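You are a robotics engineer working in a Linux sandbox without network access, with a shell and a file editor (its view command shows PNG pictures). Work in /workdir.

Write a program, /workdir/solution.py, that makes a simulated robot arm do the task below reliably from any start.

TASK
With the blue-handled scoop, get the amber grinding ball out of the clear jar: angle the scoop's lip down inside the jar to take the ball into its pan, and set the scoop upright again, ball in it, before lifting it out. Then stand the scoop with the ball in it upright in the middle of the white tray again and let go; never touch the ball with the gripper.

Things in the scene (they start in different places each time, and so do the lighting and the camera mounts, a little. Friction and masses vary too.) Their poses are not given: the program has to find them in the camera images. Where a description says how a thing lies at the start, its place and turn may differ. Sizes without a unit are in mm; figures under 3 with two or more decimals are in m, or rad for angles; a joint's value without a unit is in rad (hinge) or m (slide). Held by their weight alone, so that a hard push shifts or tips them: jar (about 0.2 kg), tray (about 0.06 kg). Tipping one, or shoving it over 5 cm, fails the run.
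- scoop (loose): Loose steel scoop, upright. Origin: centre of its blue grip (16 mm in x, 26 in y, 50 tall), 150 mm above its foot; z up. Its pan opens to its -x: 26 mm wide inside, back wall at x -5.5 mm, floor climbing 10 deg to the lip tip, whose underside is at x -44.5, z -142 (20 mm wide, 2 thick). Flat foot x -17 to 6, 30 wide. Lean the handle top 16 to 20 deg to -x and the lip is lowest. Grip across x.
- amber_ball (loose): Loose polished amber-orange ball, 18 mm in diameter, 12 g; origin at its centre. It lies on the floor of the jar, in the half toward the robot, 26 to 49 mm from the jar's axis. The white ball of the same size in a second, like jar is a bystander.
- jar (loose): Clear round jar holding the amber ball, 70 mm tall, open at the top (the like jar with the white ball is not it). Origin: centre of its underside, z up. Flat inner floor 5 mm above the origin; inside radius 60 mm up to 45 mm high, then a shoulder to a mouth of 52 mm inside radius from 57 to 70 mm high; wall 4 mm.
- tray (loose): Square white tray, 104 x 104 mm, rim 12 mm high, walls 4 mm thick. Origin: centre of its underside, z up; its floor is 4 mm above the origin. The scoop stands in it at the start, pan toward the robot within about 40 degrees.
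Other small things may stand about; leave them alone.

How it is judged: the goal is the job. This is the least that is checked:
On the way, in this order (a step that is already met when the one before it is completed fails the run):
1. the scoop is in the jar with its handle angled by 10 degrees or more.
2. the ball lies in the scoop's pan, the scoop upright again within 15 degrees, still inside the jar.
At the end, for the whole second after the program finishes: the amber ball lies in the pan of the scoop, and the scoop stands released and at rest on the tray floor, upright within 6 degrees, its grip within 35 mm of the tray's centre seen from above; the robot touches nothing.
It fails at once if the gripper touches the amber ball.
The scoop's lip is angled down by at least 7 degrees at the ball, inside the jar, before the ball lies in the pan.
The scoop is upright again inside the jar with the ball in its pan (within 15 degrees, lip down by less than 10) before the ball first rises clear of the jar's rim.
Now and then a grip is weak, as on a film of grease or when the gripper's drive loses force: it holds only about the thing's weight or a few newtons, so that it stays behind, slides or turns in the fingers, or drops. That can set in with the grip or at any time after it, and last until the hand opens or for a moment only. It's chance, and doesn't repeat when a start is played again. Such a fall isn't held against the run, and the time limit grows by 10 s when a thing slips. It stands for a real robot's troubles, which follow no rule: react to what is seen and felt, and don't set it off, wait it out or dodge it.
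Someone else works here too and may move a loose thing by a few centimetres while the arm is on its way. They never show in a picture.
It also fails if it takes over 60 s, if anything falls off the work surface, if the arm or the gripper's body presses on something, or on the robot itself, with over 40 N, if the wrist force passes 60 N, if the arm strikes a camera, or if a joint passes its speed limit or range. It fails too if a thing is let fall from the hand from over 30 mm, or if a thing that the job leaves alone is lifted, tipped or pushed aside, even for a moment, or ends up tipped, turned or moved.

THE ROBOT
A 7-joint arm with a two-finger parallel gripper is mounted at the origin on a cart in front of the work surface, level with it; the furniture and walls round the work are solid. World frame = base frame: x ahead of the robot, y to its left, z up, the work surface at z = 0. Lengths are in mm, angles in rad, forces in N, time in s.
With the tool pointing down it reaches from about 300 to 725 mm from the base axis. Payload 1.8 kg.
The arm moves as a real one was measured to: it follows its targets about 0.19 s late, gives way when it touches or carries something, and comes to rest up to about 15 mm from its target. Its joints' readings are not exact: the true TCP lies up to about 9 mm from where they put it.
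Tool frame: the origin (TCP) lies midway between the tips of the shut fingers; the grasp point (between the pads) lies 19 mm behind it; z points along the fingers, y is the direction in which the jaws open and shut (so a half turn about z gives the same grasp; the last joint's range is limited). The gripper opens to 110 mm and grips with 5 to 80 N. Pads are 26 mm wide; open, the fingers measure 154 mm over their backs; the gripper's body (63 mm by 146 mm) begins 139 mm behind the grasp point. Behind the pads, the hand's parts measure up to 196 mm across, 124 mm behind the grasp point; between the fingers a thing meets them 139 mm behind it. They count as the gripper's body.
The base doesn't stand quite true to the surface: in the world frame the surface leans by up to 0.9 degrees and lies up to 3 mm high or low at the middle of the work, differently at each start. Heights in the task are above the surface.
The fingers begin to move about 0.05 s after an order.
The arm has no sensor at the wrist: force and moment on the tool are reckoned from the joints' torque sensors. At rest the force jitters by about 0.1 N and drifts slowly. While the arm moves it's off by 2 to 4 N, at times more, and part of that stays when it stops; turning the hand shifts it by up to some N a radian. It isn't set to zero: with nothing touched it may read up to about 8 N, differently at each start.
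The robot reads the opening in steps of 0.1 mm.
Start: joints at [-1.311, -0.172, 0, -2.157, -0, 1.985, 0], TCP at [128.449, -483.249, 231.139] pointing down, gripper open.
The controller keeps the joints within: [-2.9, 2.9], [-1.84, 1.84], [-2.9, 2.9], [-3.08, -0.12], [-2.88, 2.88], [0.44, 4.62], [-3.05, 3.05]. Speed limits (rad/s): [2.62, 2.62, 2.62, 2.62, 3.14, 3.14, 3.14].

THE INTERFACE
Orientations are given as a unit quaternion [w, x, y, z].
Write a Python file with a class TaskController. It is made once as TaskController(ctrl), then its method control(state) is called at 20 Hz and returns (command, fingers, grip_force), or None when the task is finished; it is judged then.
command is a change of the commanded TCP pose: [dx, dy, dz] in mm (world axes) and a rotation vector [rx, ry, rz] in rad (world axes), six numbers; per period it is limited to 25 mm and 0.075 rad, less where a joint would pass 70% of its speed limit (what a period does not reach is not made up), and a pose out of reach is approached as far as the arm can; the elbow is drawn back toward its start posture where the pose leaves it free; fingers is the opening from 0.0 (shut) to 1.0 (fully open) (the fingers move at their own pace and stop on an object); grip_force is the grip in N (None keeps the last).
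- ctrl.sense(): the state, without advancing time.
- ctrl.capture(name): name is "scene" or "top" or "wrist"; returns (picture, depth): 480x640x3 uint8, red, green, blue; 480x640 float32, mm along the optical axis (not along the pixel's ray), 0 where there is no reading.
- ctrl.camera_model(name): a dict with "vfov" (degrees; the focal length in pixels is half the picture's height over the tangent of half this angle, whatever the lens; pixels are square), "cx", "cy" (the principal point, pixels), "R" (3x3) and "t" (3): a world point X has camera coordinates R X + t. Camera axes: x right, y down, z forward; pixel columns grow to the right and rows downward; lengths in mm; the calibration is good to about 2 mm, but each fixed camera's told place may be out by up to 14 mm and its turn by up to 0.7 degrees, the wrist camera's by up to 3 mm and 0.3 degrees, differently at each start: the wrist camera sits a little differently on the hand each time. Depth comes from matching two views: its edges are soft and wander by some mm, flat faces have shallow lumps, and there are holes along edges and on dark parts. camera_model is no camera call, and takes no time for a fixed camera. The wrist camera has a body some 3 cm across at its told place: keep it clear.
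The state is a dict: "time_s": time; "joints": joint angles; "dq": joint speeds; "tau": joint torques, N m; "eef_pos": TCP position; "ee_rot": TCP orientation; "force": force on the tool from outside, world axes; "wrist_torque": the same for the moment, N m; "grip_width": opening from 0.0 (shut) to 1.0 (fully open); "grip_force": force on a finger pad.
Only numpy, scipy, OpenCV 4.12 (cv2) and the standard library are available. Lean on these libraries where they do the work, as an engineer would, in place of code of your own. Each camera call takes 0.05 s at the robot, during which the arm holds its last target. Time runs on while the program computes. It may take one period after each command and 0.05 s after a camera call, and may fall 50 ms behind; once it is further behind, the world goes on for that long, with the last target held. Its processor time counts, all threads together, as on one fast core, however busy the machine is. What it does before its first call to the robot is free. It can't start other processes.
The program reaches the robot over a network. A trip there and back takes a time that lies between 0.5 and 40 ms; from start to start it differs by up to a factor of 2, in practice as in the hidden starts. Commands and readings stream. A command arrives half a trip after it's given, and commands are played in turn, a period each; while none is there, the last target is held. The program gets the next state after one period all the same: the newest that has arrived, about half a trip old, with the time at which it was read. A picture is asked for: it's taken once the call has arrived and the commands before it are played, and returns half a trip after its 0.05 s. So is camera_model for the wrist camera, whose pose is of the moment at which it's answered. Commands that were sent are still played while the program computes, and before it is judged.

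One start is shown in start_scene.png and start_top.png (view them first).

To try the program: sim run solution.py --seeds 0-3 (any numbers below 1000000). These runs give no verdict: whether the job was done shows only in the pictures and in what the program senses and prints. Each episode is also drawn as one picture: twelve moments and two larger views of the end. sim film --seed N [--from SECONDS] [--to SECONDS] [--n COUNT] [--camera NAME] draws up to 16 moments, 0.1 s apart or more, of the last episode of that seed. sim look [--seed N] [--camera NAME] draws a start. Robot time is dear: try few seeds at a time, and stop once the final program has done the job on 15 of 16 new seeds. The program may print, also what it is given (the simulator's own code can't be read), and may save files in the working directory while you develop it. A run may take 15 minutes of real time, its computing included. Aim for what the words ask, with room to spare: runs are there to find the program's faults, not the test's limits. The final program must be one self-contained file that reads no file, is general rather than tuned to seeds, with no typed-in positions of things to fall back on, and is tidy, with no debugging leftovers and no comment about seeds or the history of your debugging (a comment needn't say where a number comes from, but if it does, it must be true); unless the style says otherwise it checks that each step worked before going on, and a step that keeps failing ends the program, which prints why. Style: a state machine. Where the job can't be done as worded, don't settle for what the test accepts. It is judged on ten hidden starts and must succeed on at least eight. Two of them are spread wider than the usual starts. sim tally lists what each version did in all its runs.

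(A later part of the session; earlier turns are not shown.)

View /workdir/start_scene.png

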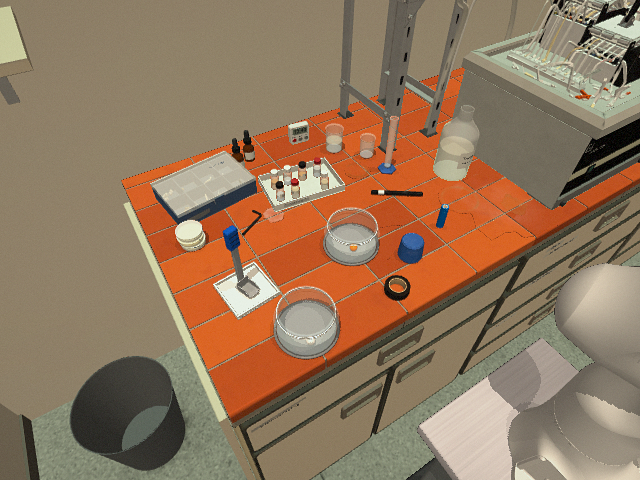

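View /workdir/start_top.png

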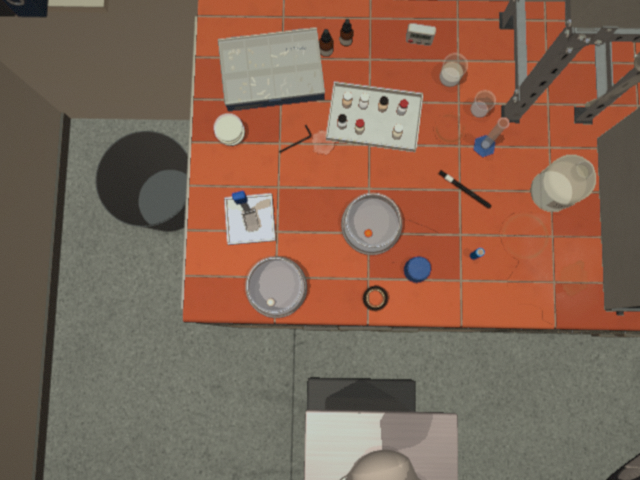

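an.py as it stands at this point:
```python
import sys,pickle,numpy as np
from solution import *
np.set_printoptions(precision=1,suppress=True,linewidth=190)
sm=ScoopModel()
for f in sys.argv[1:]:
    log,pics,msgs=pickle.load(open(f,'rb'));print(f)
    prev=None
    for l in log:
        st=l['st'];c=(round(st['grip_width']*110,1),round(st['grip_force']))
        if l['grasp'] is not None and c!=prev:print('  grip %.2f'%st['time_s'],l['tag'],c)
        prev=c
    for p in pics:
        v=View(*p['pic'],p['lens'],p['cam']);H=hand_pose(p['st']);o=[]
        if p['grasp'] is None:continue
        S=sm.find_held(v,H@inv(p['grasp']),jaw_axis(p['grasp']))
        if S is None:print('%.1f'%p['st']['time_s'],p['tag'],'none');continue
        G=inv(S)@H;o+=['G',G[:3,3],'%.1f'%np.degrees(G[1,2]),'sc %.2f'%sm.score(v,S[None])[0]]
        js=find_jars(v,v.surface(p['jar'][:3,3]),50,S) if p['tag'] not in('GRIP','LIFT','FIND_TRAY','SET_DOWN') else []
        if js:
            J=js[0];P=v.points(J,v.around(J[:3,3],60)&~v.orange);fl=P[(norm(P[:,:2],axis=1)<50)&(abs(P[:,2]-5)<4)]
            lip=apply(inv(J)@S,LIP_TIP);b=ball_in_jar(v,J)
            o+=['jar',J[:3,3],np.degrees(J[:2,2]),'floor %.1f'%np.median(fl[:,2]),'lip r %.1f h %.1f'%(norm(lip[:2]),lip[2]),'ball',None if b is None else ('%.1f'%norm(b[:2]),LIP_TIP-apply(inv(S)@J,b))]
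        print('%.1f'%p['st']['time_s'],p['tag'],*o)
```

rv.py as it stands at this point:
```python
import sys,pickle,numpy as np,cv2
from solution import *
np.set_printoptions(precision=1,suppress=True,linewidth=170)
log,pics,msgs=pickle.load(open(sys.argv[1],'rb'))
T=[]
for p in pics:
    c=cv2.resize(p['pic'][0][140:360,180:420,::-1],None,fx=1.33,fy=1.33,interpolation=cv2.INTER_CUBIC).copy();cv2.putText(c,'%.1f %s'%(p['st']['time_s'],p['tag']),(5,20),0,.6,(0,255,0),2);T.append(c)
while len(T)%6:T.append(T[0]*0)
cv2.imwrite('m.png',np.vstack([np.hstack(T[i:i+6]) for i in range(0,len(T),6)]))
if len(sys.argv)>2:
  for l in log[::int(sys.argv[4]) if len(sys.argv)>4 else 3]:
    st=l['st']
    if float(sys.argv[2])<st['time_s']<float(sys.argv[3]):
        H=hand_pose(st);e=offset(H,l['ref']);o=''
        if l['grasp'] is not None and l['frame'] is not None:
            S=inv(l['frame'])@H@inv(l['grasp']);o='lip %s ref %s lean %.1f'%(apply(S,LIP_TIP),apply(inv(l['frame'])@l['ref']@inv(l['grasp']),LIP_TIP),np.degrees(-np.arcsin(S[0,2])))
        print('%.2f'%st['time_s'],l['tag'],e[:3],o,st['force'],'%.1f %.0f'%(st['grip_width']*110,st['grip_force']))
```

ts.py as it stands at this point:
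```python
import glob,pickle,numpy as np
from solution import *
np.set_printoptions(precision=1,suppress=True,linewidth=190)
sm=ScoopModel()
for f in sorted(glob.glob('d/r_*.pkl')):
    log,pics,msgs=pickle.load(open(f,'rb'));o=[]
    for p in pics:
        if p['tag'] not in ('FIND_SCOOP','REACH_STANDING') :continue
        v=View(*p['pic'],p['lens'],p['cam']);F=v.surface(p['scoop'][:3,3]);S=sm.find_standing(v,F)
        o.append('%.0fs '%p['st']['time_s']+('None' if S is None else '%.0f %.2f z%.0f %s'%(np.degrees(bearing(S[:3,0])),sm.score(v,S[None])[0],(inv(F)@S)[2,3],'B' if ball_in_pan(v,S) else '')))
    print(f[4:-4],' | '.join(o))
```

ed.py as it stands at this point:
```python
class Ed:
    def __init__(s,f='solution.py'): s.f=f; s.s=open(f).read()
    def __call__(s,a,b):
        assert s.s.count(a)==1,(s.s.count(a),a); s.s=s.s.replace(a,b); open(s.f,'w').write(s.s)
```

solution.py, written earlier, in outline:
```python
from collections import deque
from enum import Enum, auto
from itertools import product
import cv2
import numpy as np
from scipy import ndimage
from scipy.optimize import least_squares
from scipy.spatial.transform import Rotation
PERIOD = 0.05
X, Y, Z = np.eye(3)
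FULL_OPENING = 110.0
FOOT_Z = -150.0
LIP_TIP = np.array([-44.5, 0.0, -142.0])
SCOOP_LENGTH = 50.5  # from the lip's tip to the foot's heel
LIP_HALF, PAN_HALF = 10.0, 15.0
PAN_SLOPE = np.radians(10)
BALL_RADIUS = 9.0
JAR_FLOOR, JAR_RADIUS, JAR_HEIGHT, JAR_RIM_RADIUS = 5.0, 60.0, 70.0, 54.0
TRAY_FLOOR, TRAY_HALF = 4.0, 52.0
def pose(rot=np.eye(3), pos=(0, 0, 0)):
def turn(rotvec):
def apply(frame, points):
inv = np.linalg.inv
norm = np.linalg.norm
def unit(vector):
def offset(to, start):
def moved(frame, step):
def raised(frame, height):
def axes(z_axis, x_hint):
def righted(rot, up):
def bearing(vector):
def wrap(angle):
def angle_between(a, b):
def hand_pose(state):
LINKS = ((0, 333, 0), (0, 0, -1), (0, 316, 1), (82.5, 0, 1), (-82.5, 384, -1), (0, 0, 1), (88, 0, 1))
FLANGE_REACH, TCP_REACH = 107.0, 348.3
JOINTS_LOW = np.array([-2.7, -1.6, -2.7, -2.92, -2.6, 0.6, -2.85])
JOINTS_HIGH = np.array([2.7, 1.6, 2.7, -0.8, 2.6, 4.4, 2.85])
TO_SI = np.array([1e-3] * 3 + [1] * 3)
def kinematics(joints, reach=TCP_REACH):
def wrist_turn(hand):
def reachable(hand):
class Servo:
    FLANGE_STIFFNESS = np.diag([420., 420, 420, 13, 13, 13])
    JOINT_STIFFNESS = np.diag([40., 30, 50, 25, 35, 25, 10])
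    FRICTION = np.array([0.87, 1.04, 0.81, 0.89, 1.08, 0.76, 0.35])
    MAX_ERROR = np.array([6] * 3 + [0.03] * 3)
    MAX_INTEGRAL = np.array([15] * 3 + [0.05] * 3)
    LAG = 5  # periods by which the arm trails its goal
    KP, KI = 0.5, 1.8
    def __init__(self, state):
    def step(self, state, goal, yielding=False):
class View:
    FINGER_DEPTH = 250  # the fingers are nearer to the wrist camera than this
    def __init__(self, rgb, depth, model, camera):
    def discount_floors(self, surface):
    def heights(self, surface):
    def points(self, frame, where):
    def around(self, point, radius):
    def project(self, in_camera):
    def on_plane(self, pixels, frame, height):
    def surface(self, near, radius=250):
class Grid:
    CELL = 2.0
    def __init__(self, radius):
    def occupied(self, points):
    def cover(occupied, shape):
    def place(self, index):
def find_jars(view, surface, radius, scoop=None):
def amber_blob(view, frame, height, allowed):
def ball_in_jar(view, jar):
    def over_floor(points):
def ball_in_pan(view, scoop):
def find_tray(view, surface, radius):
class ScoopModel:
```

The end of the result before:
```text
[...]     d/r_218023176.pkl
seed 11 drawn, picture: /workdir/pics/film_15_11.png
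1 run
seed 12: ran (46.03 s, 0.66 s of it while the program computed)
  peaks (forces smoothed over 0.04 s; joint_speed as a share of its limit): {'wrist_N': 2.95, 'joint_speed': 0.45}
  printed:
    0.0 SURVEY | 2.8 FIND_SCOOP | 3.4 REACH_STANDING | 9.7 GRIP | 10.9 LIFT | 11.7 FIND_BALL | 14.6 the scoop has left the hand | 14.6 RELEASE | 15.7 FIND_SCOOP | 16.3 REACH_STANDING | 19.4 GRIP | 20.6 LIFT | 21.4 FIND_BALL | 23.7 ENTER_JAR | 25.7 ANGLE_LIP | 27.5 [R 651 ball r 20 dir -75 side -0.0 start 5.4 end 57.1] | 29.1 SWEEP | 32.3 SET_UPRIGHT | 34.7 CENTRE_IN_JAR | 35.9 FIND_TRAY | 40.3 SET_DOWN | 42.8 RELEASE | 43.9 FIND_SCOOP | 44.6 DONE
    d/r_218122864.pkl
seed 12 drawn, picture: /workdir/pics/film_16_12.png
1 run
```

```bash
cd /workdir; export OMP_NUM_THREADS=1; python3 an.py d/r_218023176.pkl | cut -c1-170| awk 'NR%3==0 || !/grip/'; python3 rv.py d/r_218122864.pkl; cp m.png m2.png; python3 rv.py d/r_218023176.pkl
```

View /workdir/m.png

View /workdir/m2.png

```text
d/r_218023176.pkl
  grip 11.66 LIFT (13.8, 50)
  grip 18.90 ANGLE_LIP (13.9, 50)
  grip 21.83 SWEEP (13.8, 50)
  grip 22.08 SWEEP (13.9, 50)
  grip 22.48 SWEEP (46.0, 0)
  grip 22.63 SWEEP (87.0, 0)
  grip 22.78 SWEEP (89.9, 0)
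  grip 23.48 SWEEP (17.6, 40)
  grip 23.73 SWEEP (14.9, 20)
  grip 27.67 CENTRE_IN_JAR (13.0, 80)
11.4 GRIP G [  1.    0.1 -25.9] 0.2 sc 0.92
12.2 LIFT G [  1.   -0.2 -26. ] 0.2 sc 0.92
13.1 FIND_BALL G [  1.  -0. -26.] 0.3 sc 0.92 jar [478.   40.    6.4] [-2.   0.6] floor 5.5 lip r 323.4 h 97.3 ball None
16.2 FIND_BALL G [  1.   -0.1 -26. ] 0.3 sc 0.91 jar [469.3  29.7  -0.5] [-1.1  1.8] floor 5.4 lip r 82.8 h 103.8 ball ('23.8', array([-4. , 76.1, 88.6]))
17.5 ENTER_JAR G [  1.   -0.1 -26.1] 0.2 sc 0.88 jar [471.   31.7   0.5] [-1.3  1.7] floor 5.5 lip r 26.3 h 101.6 ball ('24.8', array([-1.9,  3. , 87.6]))
20.0 ANGLE_LIP G [  1.   -0.2 -26. ] 0.3 sc 0.91 jar [465.7  30.9  -3.4] [-0.6  1.7] floor 5.5 lip r 9.8 h 32.4 ball ('23.1', array([19.8, -6.5, 12.7]))
23.4 SWEEP none
24.9 SWEEP G [  0.8  -1.2 -23.8] 0.5 sc 0.76 jar [463.9  31.3  -4.6] [-0.5  1.8] floor 5.5 lip r 53.8 h 6.1 ball ('48.3', array([-7.8,  1.9, -5.7]))
28.2 CENTRE_IN_JAR G [  0.9  -1.  -19.7] 1.4 sc 0.85 jar [469.4  33.4  -0.7] [-1.1  1.6] floor 5.5 lip r 26.5 h 29.6 ball ('5.0', array([-29.2,  -1.7,  15.6]))
29.3 FIND_TRAY G [  0.9  -1.  -19.7] 1.6 sc 0.85
31.8 FIND_TRAY G [  1.   -0.9 -19.5] 1.4 sc 0.84
33.8 SET_DOWN G [  0.9  -1.  -19.4] 1.6 sc 0.85
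```

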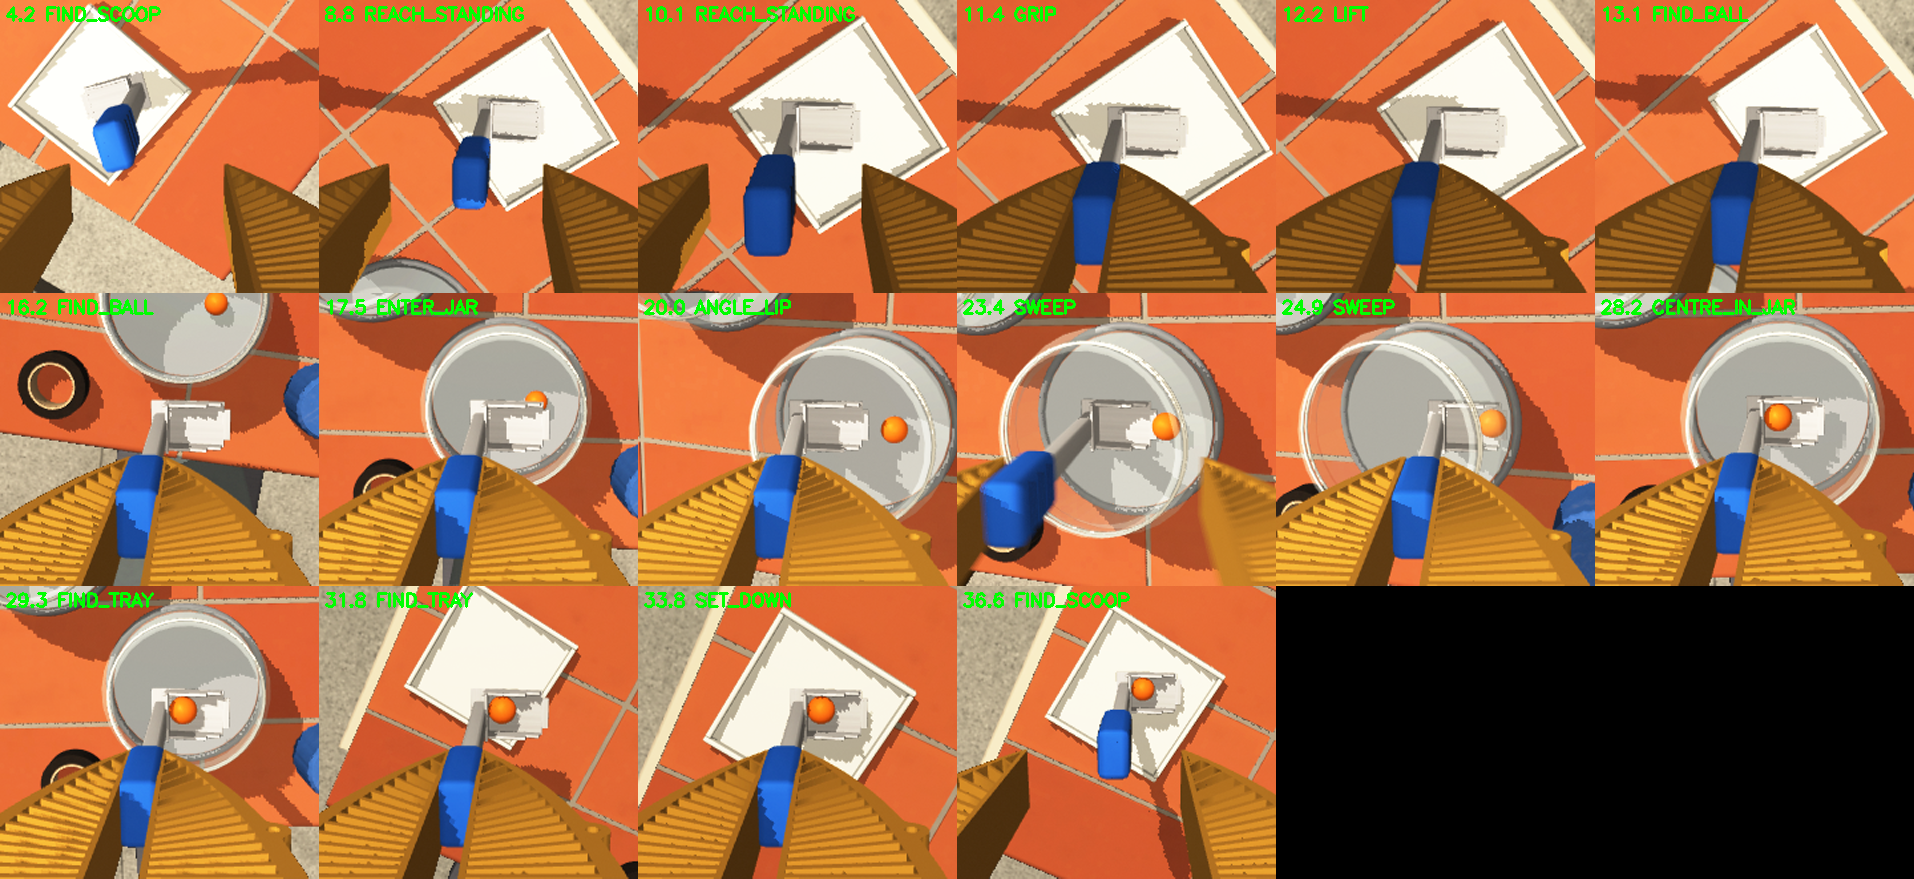

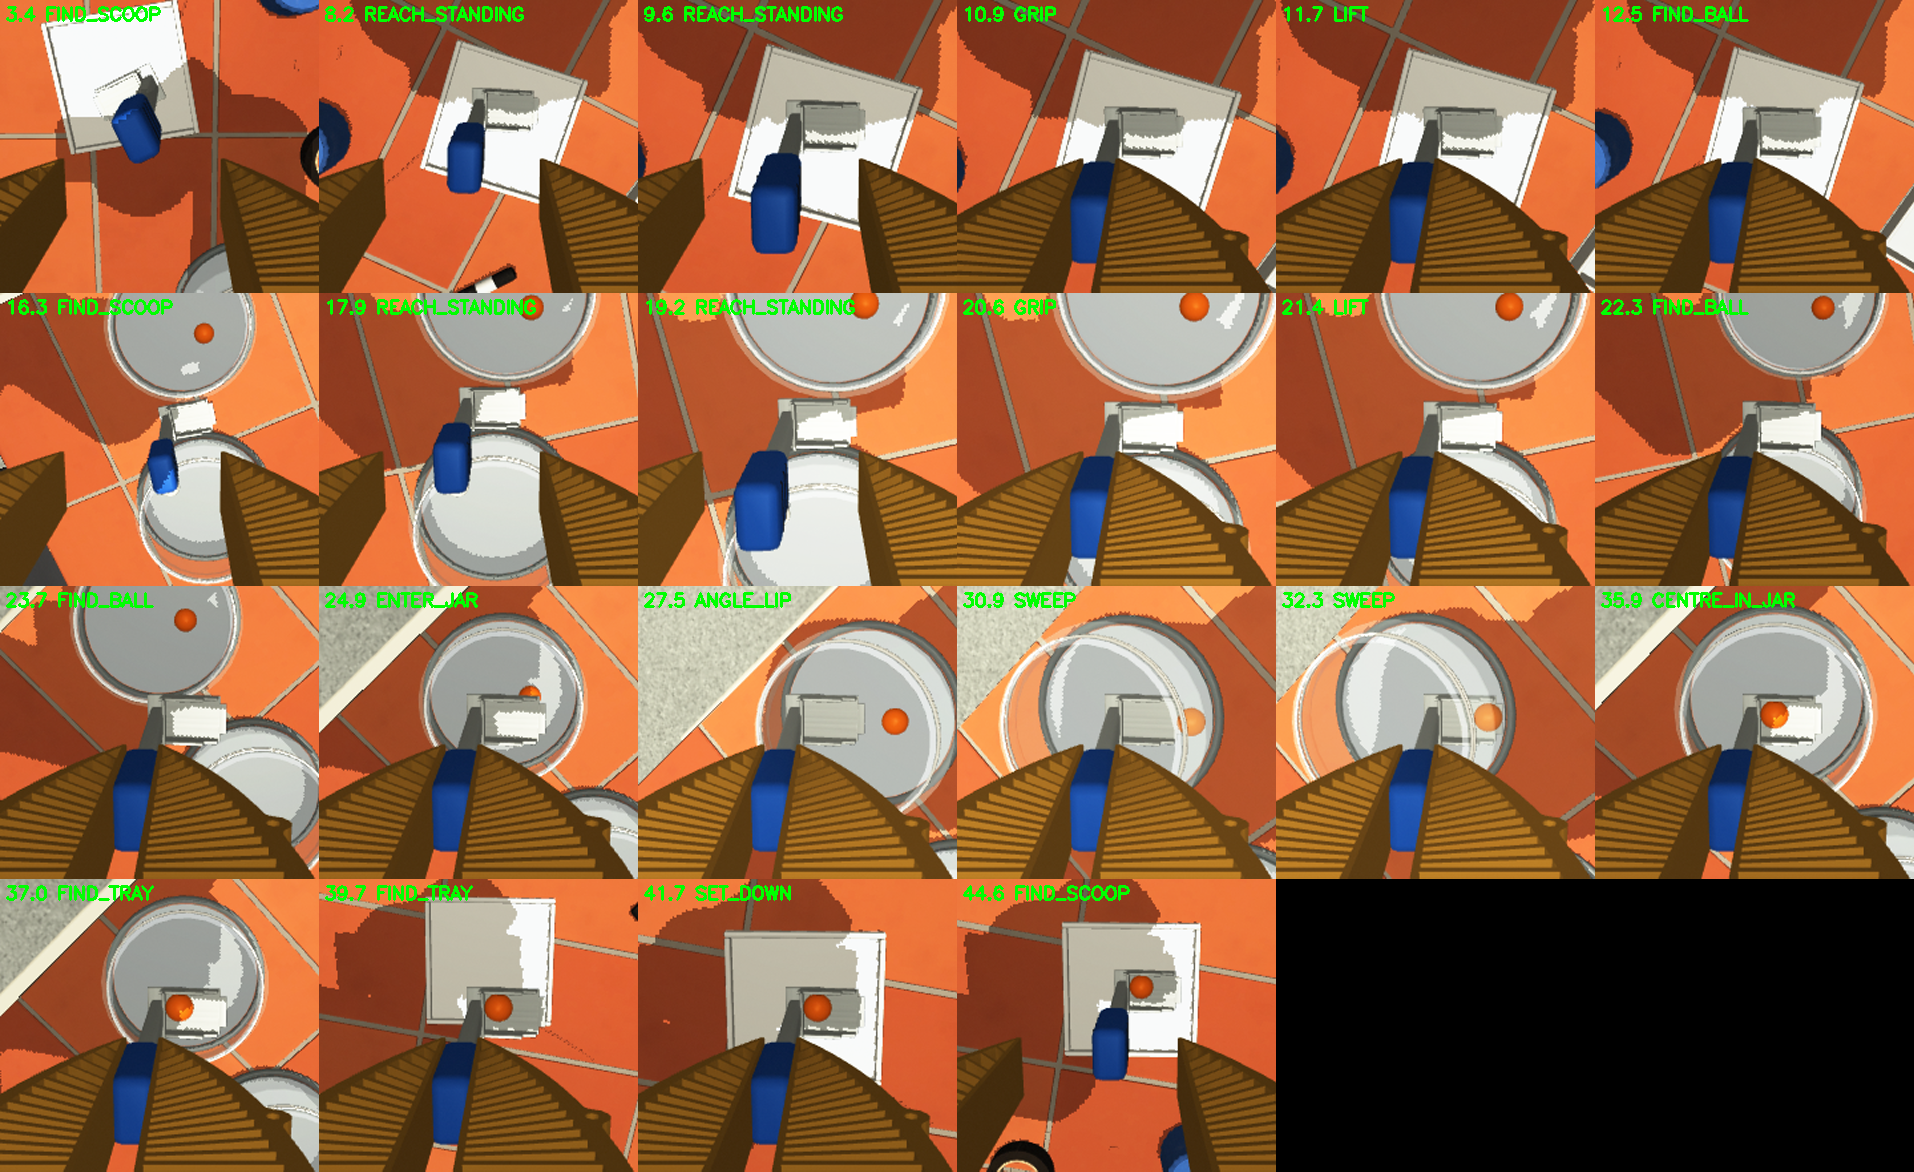

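```bash
cd /workdir; export OMP_NUM_THREADS=1; cat > ttop.py <<'E'
import glob,pickle,numpy as np,time
from solution import *
sm=ScoopModel()
L=[pickle.load(open(f,'rb'))['top'] for f in ('d/p0_0.pkl','d/p0_1.pkl')]+[pickle.load(open(f,'rb')) for f in sorted(glob.glob('d/top_*.pkl'))]
for a,m in L:
    v=View(*a,m,inv(pose(m['R'],m['t'])));F=v.surface(v.on_plane(v.centre[None],np.eye(4),0)[0],400);G=sm.standing_grips(v,F);v.discount_floors(F)
    t=time.time();g=min(G,key=norm);yaws=np.arange(0,360,15)
    sc=sm.score(v,np.array([F@pose(turn(Z*y),g) for y in np.radians(yaws)]),7)
    S=sm.find_standing(v,F)
    print(len(G),g.round(),yaws[np.argsort(-sc)[:4]],np.sort(-sc)[[0,3,12]].round(2),None if S is None else np.degrees(bearing(S[:3,0])).round(),len(find_jars(v,F,450)))
E
python3 ttop.py; python3 ts.py | tail -2
cat > lay.sh <<'E'
# seed x y rotvec-in-scoop-frame(deg)
cd /workdir; f=dev_lay.py
cat solution.py rec_tail.py > $f; cat >> $f <<F
_fb=TaskController.find_ball
def _lay(s):
    if hasattr(s,'laid'): return (yield from _fb(s))
    s.laid=1
    yield from s.rise_for(s.jar)
    R=s.held[:3,:3]@turn(np.radians($4))
    yield from s.carry(pose(R,[$2,$3,105])@inv(FOOT))
    yield from s.carry(pose(R,[$2,$3,$5])@inv(FOOT))
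    yield from s.settle()
    s.scoop,s.grasp=s.held,None
    s.opening=100
    yield from s.wait(.3)
    yield from s.glide(s.goal@pose(pos=Z*-50))
    s.say('LAID')
    return State.RELEASE
TaskController.find_ball=_lay
F
sim run $f --seeds $1
E
bash lay.sh 10 600 40 "[48,0,0]" 22
```

```text
1 [  43. -127.  149.] [150 135 165   0] [-0.75 -0.71 -0.66] 158.0 2
1 [  8.  27. 153.] [ 30  45  60 195] [-0.8  -0.69 -0.62] 37.0 3
1 [-63. 192. 153.] [225 240 210 255] [-0.79 -0.73 -0.57] -120.0 3
1 [  49. -130.  153.] [210 195 165 180] [-0.75 -0.72 -0.55] -139.0 3
218023176 4s -129 0.95 z155  | 9s -130 0.97 z155  | 10s -130 0.98 z155  | 37s 115 0.86 z155 B
218122864 3s -153 0.89 z154  | 8s -155 0.95 z154  | 10s -155 0.94 z154  | 16s 167 0.71 z150  | 18s 167 0.83 z150  | 19s 168 0.82 z150  | 45s 100 0.90 z154 B
seed 10: ran (34.31 s, 0.93 s of it while the program computed)
  peaks (forces smoothed over 0.04 s; joint_speed as a share of its limit): {'wrist_N': 2.9, 'joint_speed': 0.65}
  printed:
    0.0 SURVEY | 3.2 FIND_SCOOP | 3.8 REACH_STANDING | 7.0 GRIP | 8.1 LIFT | 9.0 FIND_BALL | 13.8 LAID | 13.8 RELEASE | 15.3 FIND_SCOOP | 17.5 REACH_FALLEN | 24.3 GRIP | 25.4 FIND_TRAY | 29.2 the tray doesn't show | 29.2 FIND_TRAY | 30.4 the tray doesn't show | 30.4 FIND_TRAY | 31.6 the tray doesn't show | 31.6 FIND_TRAY | 32.9 giving up: the tray can't be found | 32.9 FAILED
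    d/r_218251064.pkl
seed 10 drawn, picture: /workdir/pics/film_17_10.png
1 run
```

```bash
cd /workdir; export OMP_NUM_THREADS=1; cat > rf.py <<'E'
import sys,pickle,numpy as np,cv2
from solution import *
log,pics,msgs=pickle.load(open(sys.argv[1],'rb'));sm=ScoopModel()
T=[]
for p in pics:
    if not float(sys.argv[2])<p['st']['time_s']<float(sys.argv[3]):continue
    c=p['pic'][0][...,::-1].copy();v=View(*p['pic'],p['lens'],p['cam'])
    S=p['scoop'] if p['grasp'] is None else hand_pose(p['st'])@inv(p['grasp'])
    for u in v.project(apply(inv(v.camera)@S,sm.probes)):cv2.circle(c,tuple(u.astype(int).tolist()),1,(0,255,0),-1)
    cv2.putText(c,'%.1f %s %.2f'%(p['st']['time_s'],p['tag'],sm.score(v,S[None])[0]),(5,20),0,.6,(0,255,0),2);T.append(c)
T=T[:9]
while len(T)%3:T.append(T[0]*0)
cv2.imwrite('m.png',np.vstack([np.hstack(T[i:i+3]) for i in range(0,len(T),3)]))
E
python3 rf.py d/r_218251064.pkl 14 40
```

View /workdir/m.png

View /workdir/pics/film_17_10.png

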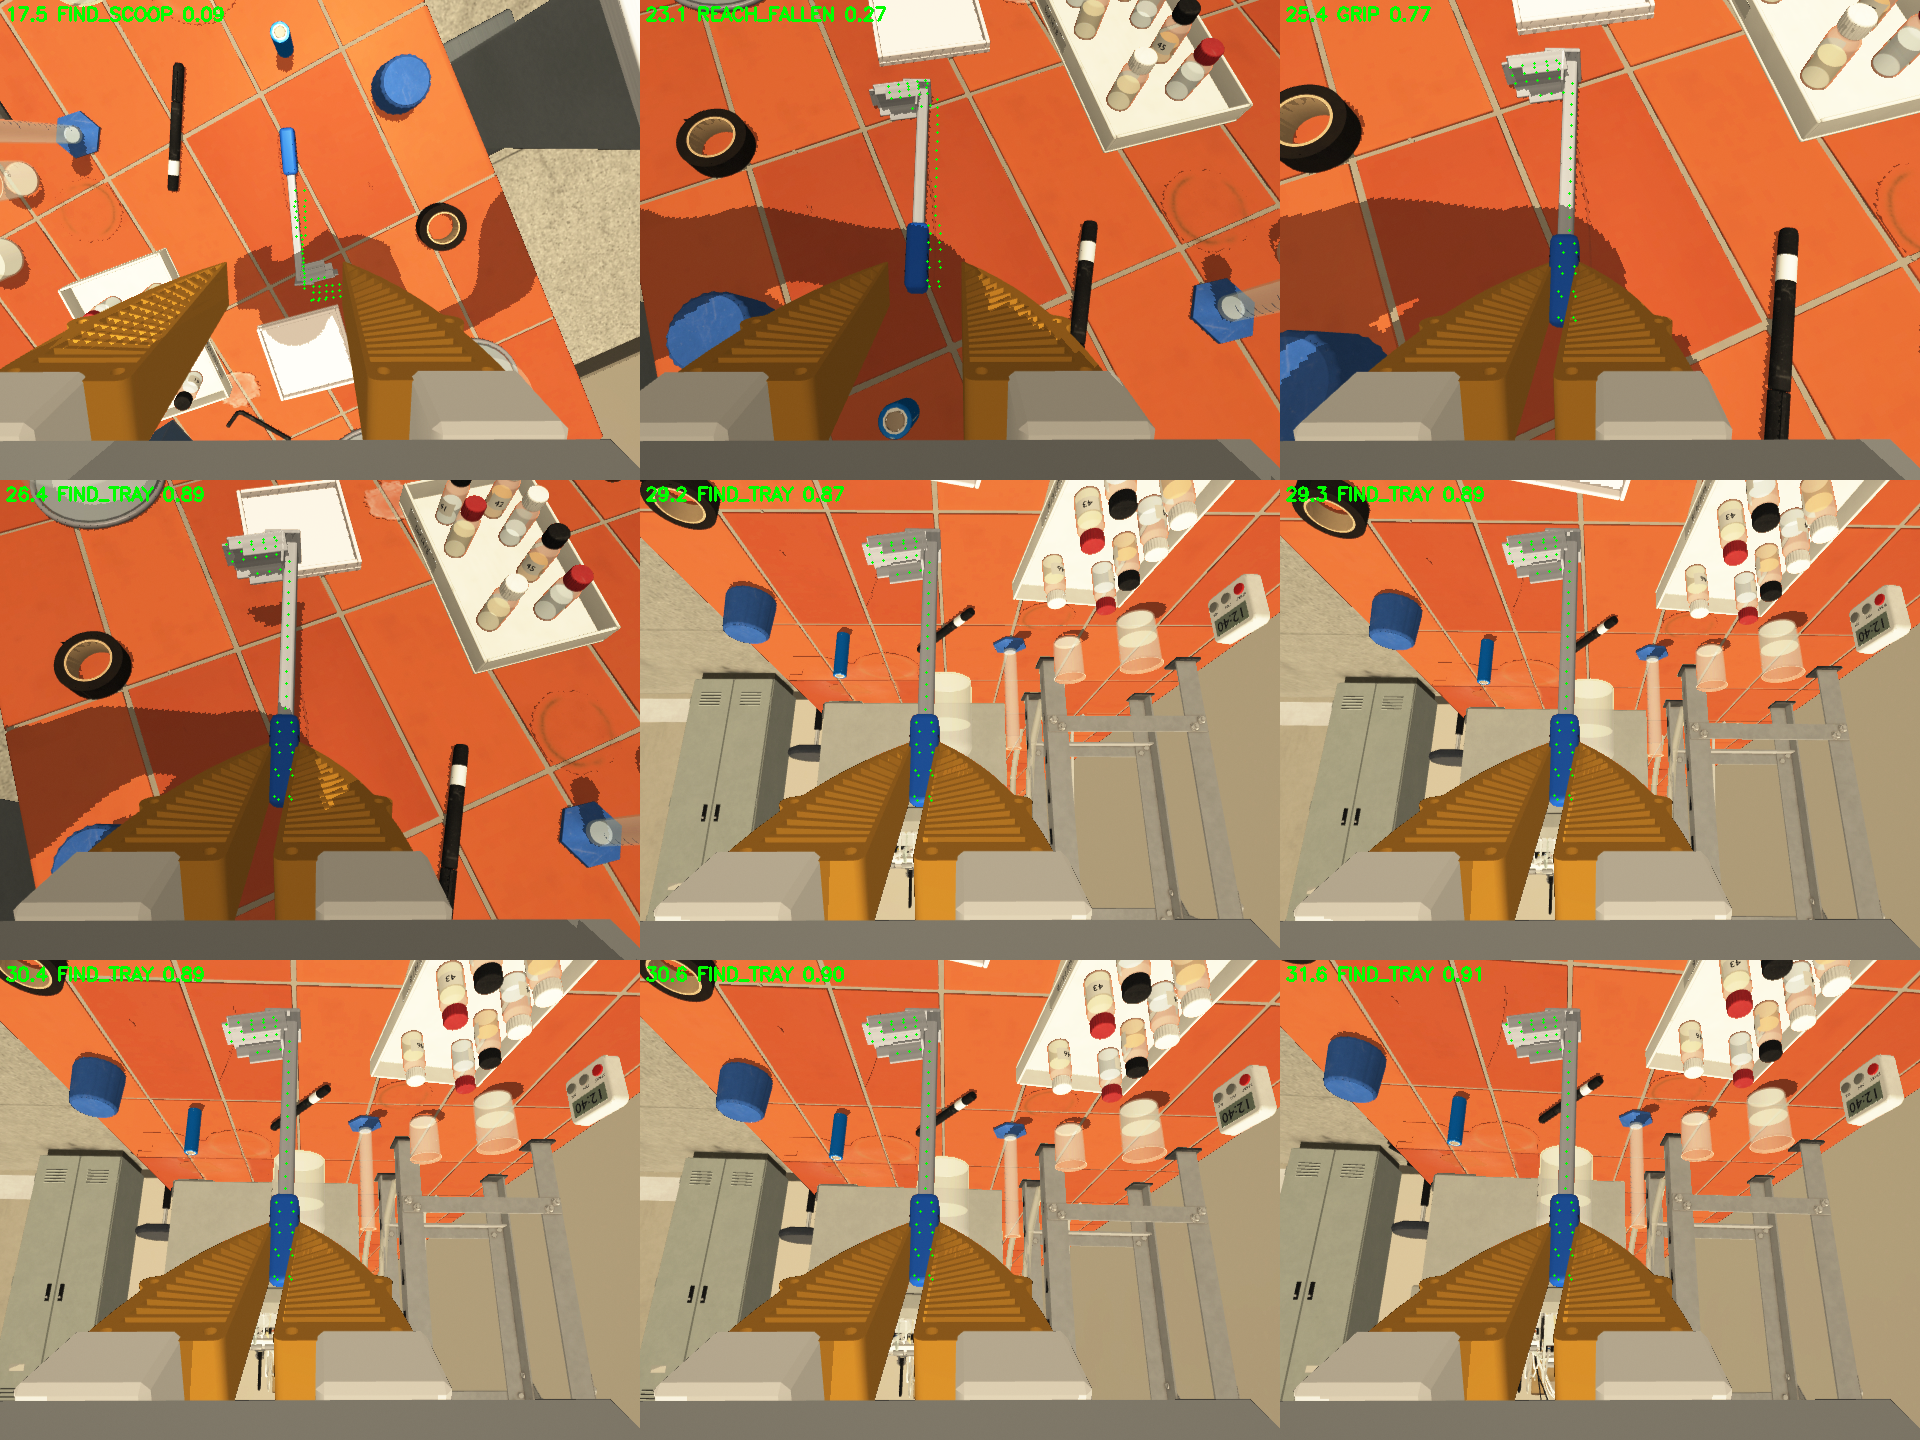

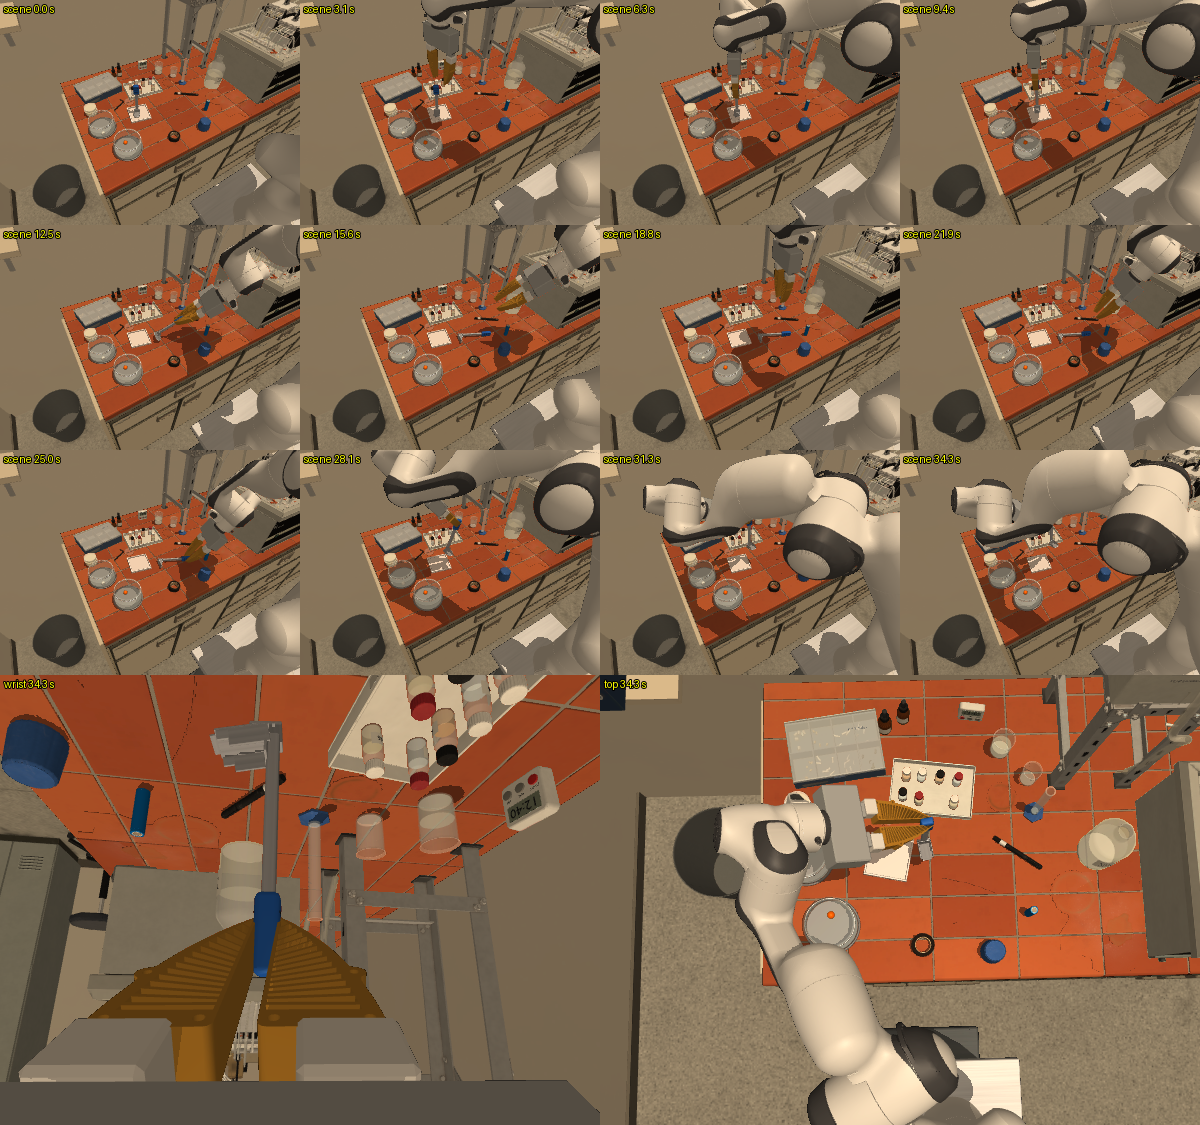

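```bash
cd /workdir; export OMP_NUM_THREADS=1; python3 - <<'E'
from ed import Ed
r=Ed()
r('''        tray = find_tray(view, self.surface(view, self.tray), 100)
        if tray is None:
            return self.missed("the tray")
        self.tray, self.misses = tray, 0
        # The foot stands a little behind the middle, so that the lip too is well inside the rim.
        self.support = pose(righted(place[:3, :3], tray[:3, 2]), tray[:3, 3]) @ pose(pos=(10, 0, TRAY_FLOOR))
''','''        # A tilted hand can't see what lies below it; then the tray as last seen has to do.
        if not self.update_tray(view) and fit_for_work(self.grasp):
            return self.missed("the tray")
        self.misses = 0
        # The foot stands a little behind the middle, so that the lip too is well inside the rim.
        self.support = pose(place[:3, :3], self.tray[:3, 3]) @ pose(pos=(10, 0, TRAY_FLOOR))
''')
r('''    def in_jar(self, scoop):''','''    def update_tray(self, view):
        """Measure the tray again. Returns whether it shows."""
        surface = view.surface(self.tray[:3, 3])
        tray = None if surface is None else find_tray(view, surface, 100)
        if tray is not None:
            self.tray = tray
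        return tray is not None

    def in_jar(self, scoop):''')
r('''        if standing is None:
            return self.plan_for_fallen(view)
        tray = None if self.in_jar(scoop) else find_tray(view, self.surface(view, scoop), 60)
        if tray is not None:
            self.tray = tray
            foot = apply(inv(tray) @ scoop, Z * FOOT_Z)
            if self.loaded and norm(foot[:2]) < 25 and abs(foot[2] - TRAY_FLOOR) < 4:
                return State.DONE
        return State.REACH_STANDING
''','''        tray_shows = self.update_tray(view)
        if standing is None:
            return self.plan_for_fallen(view)
        foot = apply(inv(self.tray) @ scoop, Z * FOOT_Z)
        if self.loaded and tray_shows and norm(foot[:2]) < 25 and abs(foot[2] - TRAY_FLOOR) < 3:
            return State.DONE
        return State.REACH_STANDING
''')
a=r.s.index('        yield from self.carry(raised(self.support, 7)');b=r.s.index('        self.scoop, self.grasp = self.held, None\n        return State.RELEASE')
r(r.s[a:b],'''        yield from self.carry(raised(self.support, 9) @ inv(FOOT), speed=140)
        yield from self.settle(patience=0.1)
        surface = self.surface(self.look_at_grip(), self.support)
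        # It may be the jar's floor, the tray's or the bare surface: the touch decides.
        self.support = pose(righted(self.support[:3, :3], surface[:3, 2]), apply(surface, Z * JAR_FLOOR))
        yield from self.carry(raised(self.support, 3) @ inv(FOOT), speed=60)
        felt = yield from self.touch_down(12)
        self.yielding = True
        yield from self.wait(0.2)
        if not felt:
            surface = self.surface(self.look_at_grip(), self.support)
            if apply(inv(surface) @ self.held, Z * FOOT_Z)[2] > JAR_FLOOR + 3:
                self.say("the foot isn't down yet")
                return State.SET_DOWN
''')
r('''        lens = self.ctrl.camera_model("top")
        view = View(*self.ctrl.capture("top"), lens, inv(pose(lens["R"], lens["t"])))
''','''        view = self.look_from("top")
''')
r('''    def surface(self, view, near):''','''    def look_from(self, camera):
        lens = self.ctrl.camera_model(camera)
        return View(*self.ctrl.capture(camera), lens, inv(pose(lens["R"], lens["t"])))

    def surface(self, view, near):''')
r('''        self.scoop = pose(axes(Z, grip), grip)

''','''        # The side view shows which way the pan points; failing that, expect it toward the robot.
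        side_view = self.look_from("scene")
        scoop = self.model.find_standing(side_view, self.surface(side_view, self.tray))
        self.scoop = pose(axes(Z, grip if scoop is None else scoop[:3, 0]), grip)

''')
r("The top camera finds things roughly.","The fixed cameras find things roughly.")
r2=Ed('rec_tail.py')
r2("if n=='top': _pk.dump((s.last,s.c.camera_model(n)),open('d/top_%d.pkl'%(_tm","if n!='wrist': _pk.dump((s.last,s.c.camera_model(n)),open('d/'+n+'_%d.pkl'%(_tm")
E
python3 -c "
import pickle
from solution import *
sm=ScoopModel()
for f in ('d/p0_0.pkl','d/p0_1.pkl'):
    a,m=pickle.load(open(f,'rb'))['scene'];v=View(*a,m,inv(pose(m['R'],m['t'])));F=v.surface(np.array([550,100,0]));S=sm.find_standing(v,F)
    print(None if S is None else (S[:3,3],np.degrees(bearing(S[:3,0])),sm.score(v,S[None])))
"
bash lay.sh 10 620 20 "[0,50,0]" 24
```

```text
(array([566.34628446, -13.68454701, 142.94057716]), np.float64(-17.873056230462655), array([0.79080621]))
(array([539.40303556, 160.88578513, 160.82085043]), np.float64(29.30921539286393), array([0.86406938]))
seed 10: stopped at 60.00 s: out of time (60.0 s, 0.2 s of it while the program computed)
  peaks (forces smoothed over 0.04 s; joint_speed as a share of its limit): {'wrist_N': 15.43, 'joint_speed': 0.61}
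seed 10 drawn, picture: /workdir/pics/film_18_10.png
1 run
```

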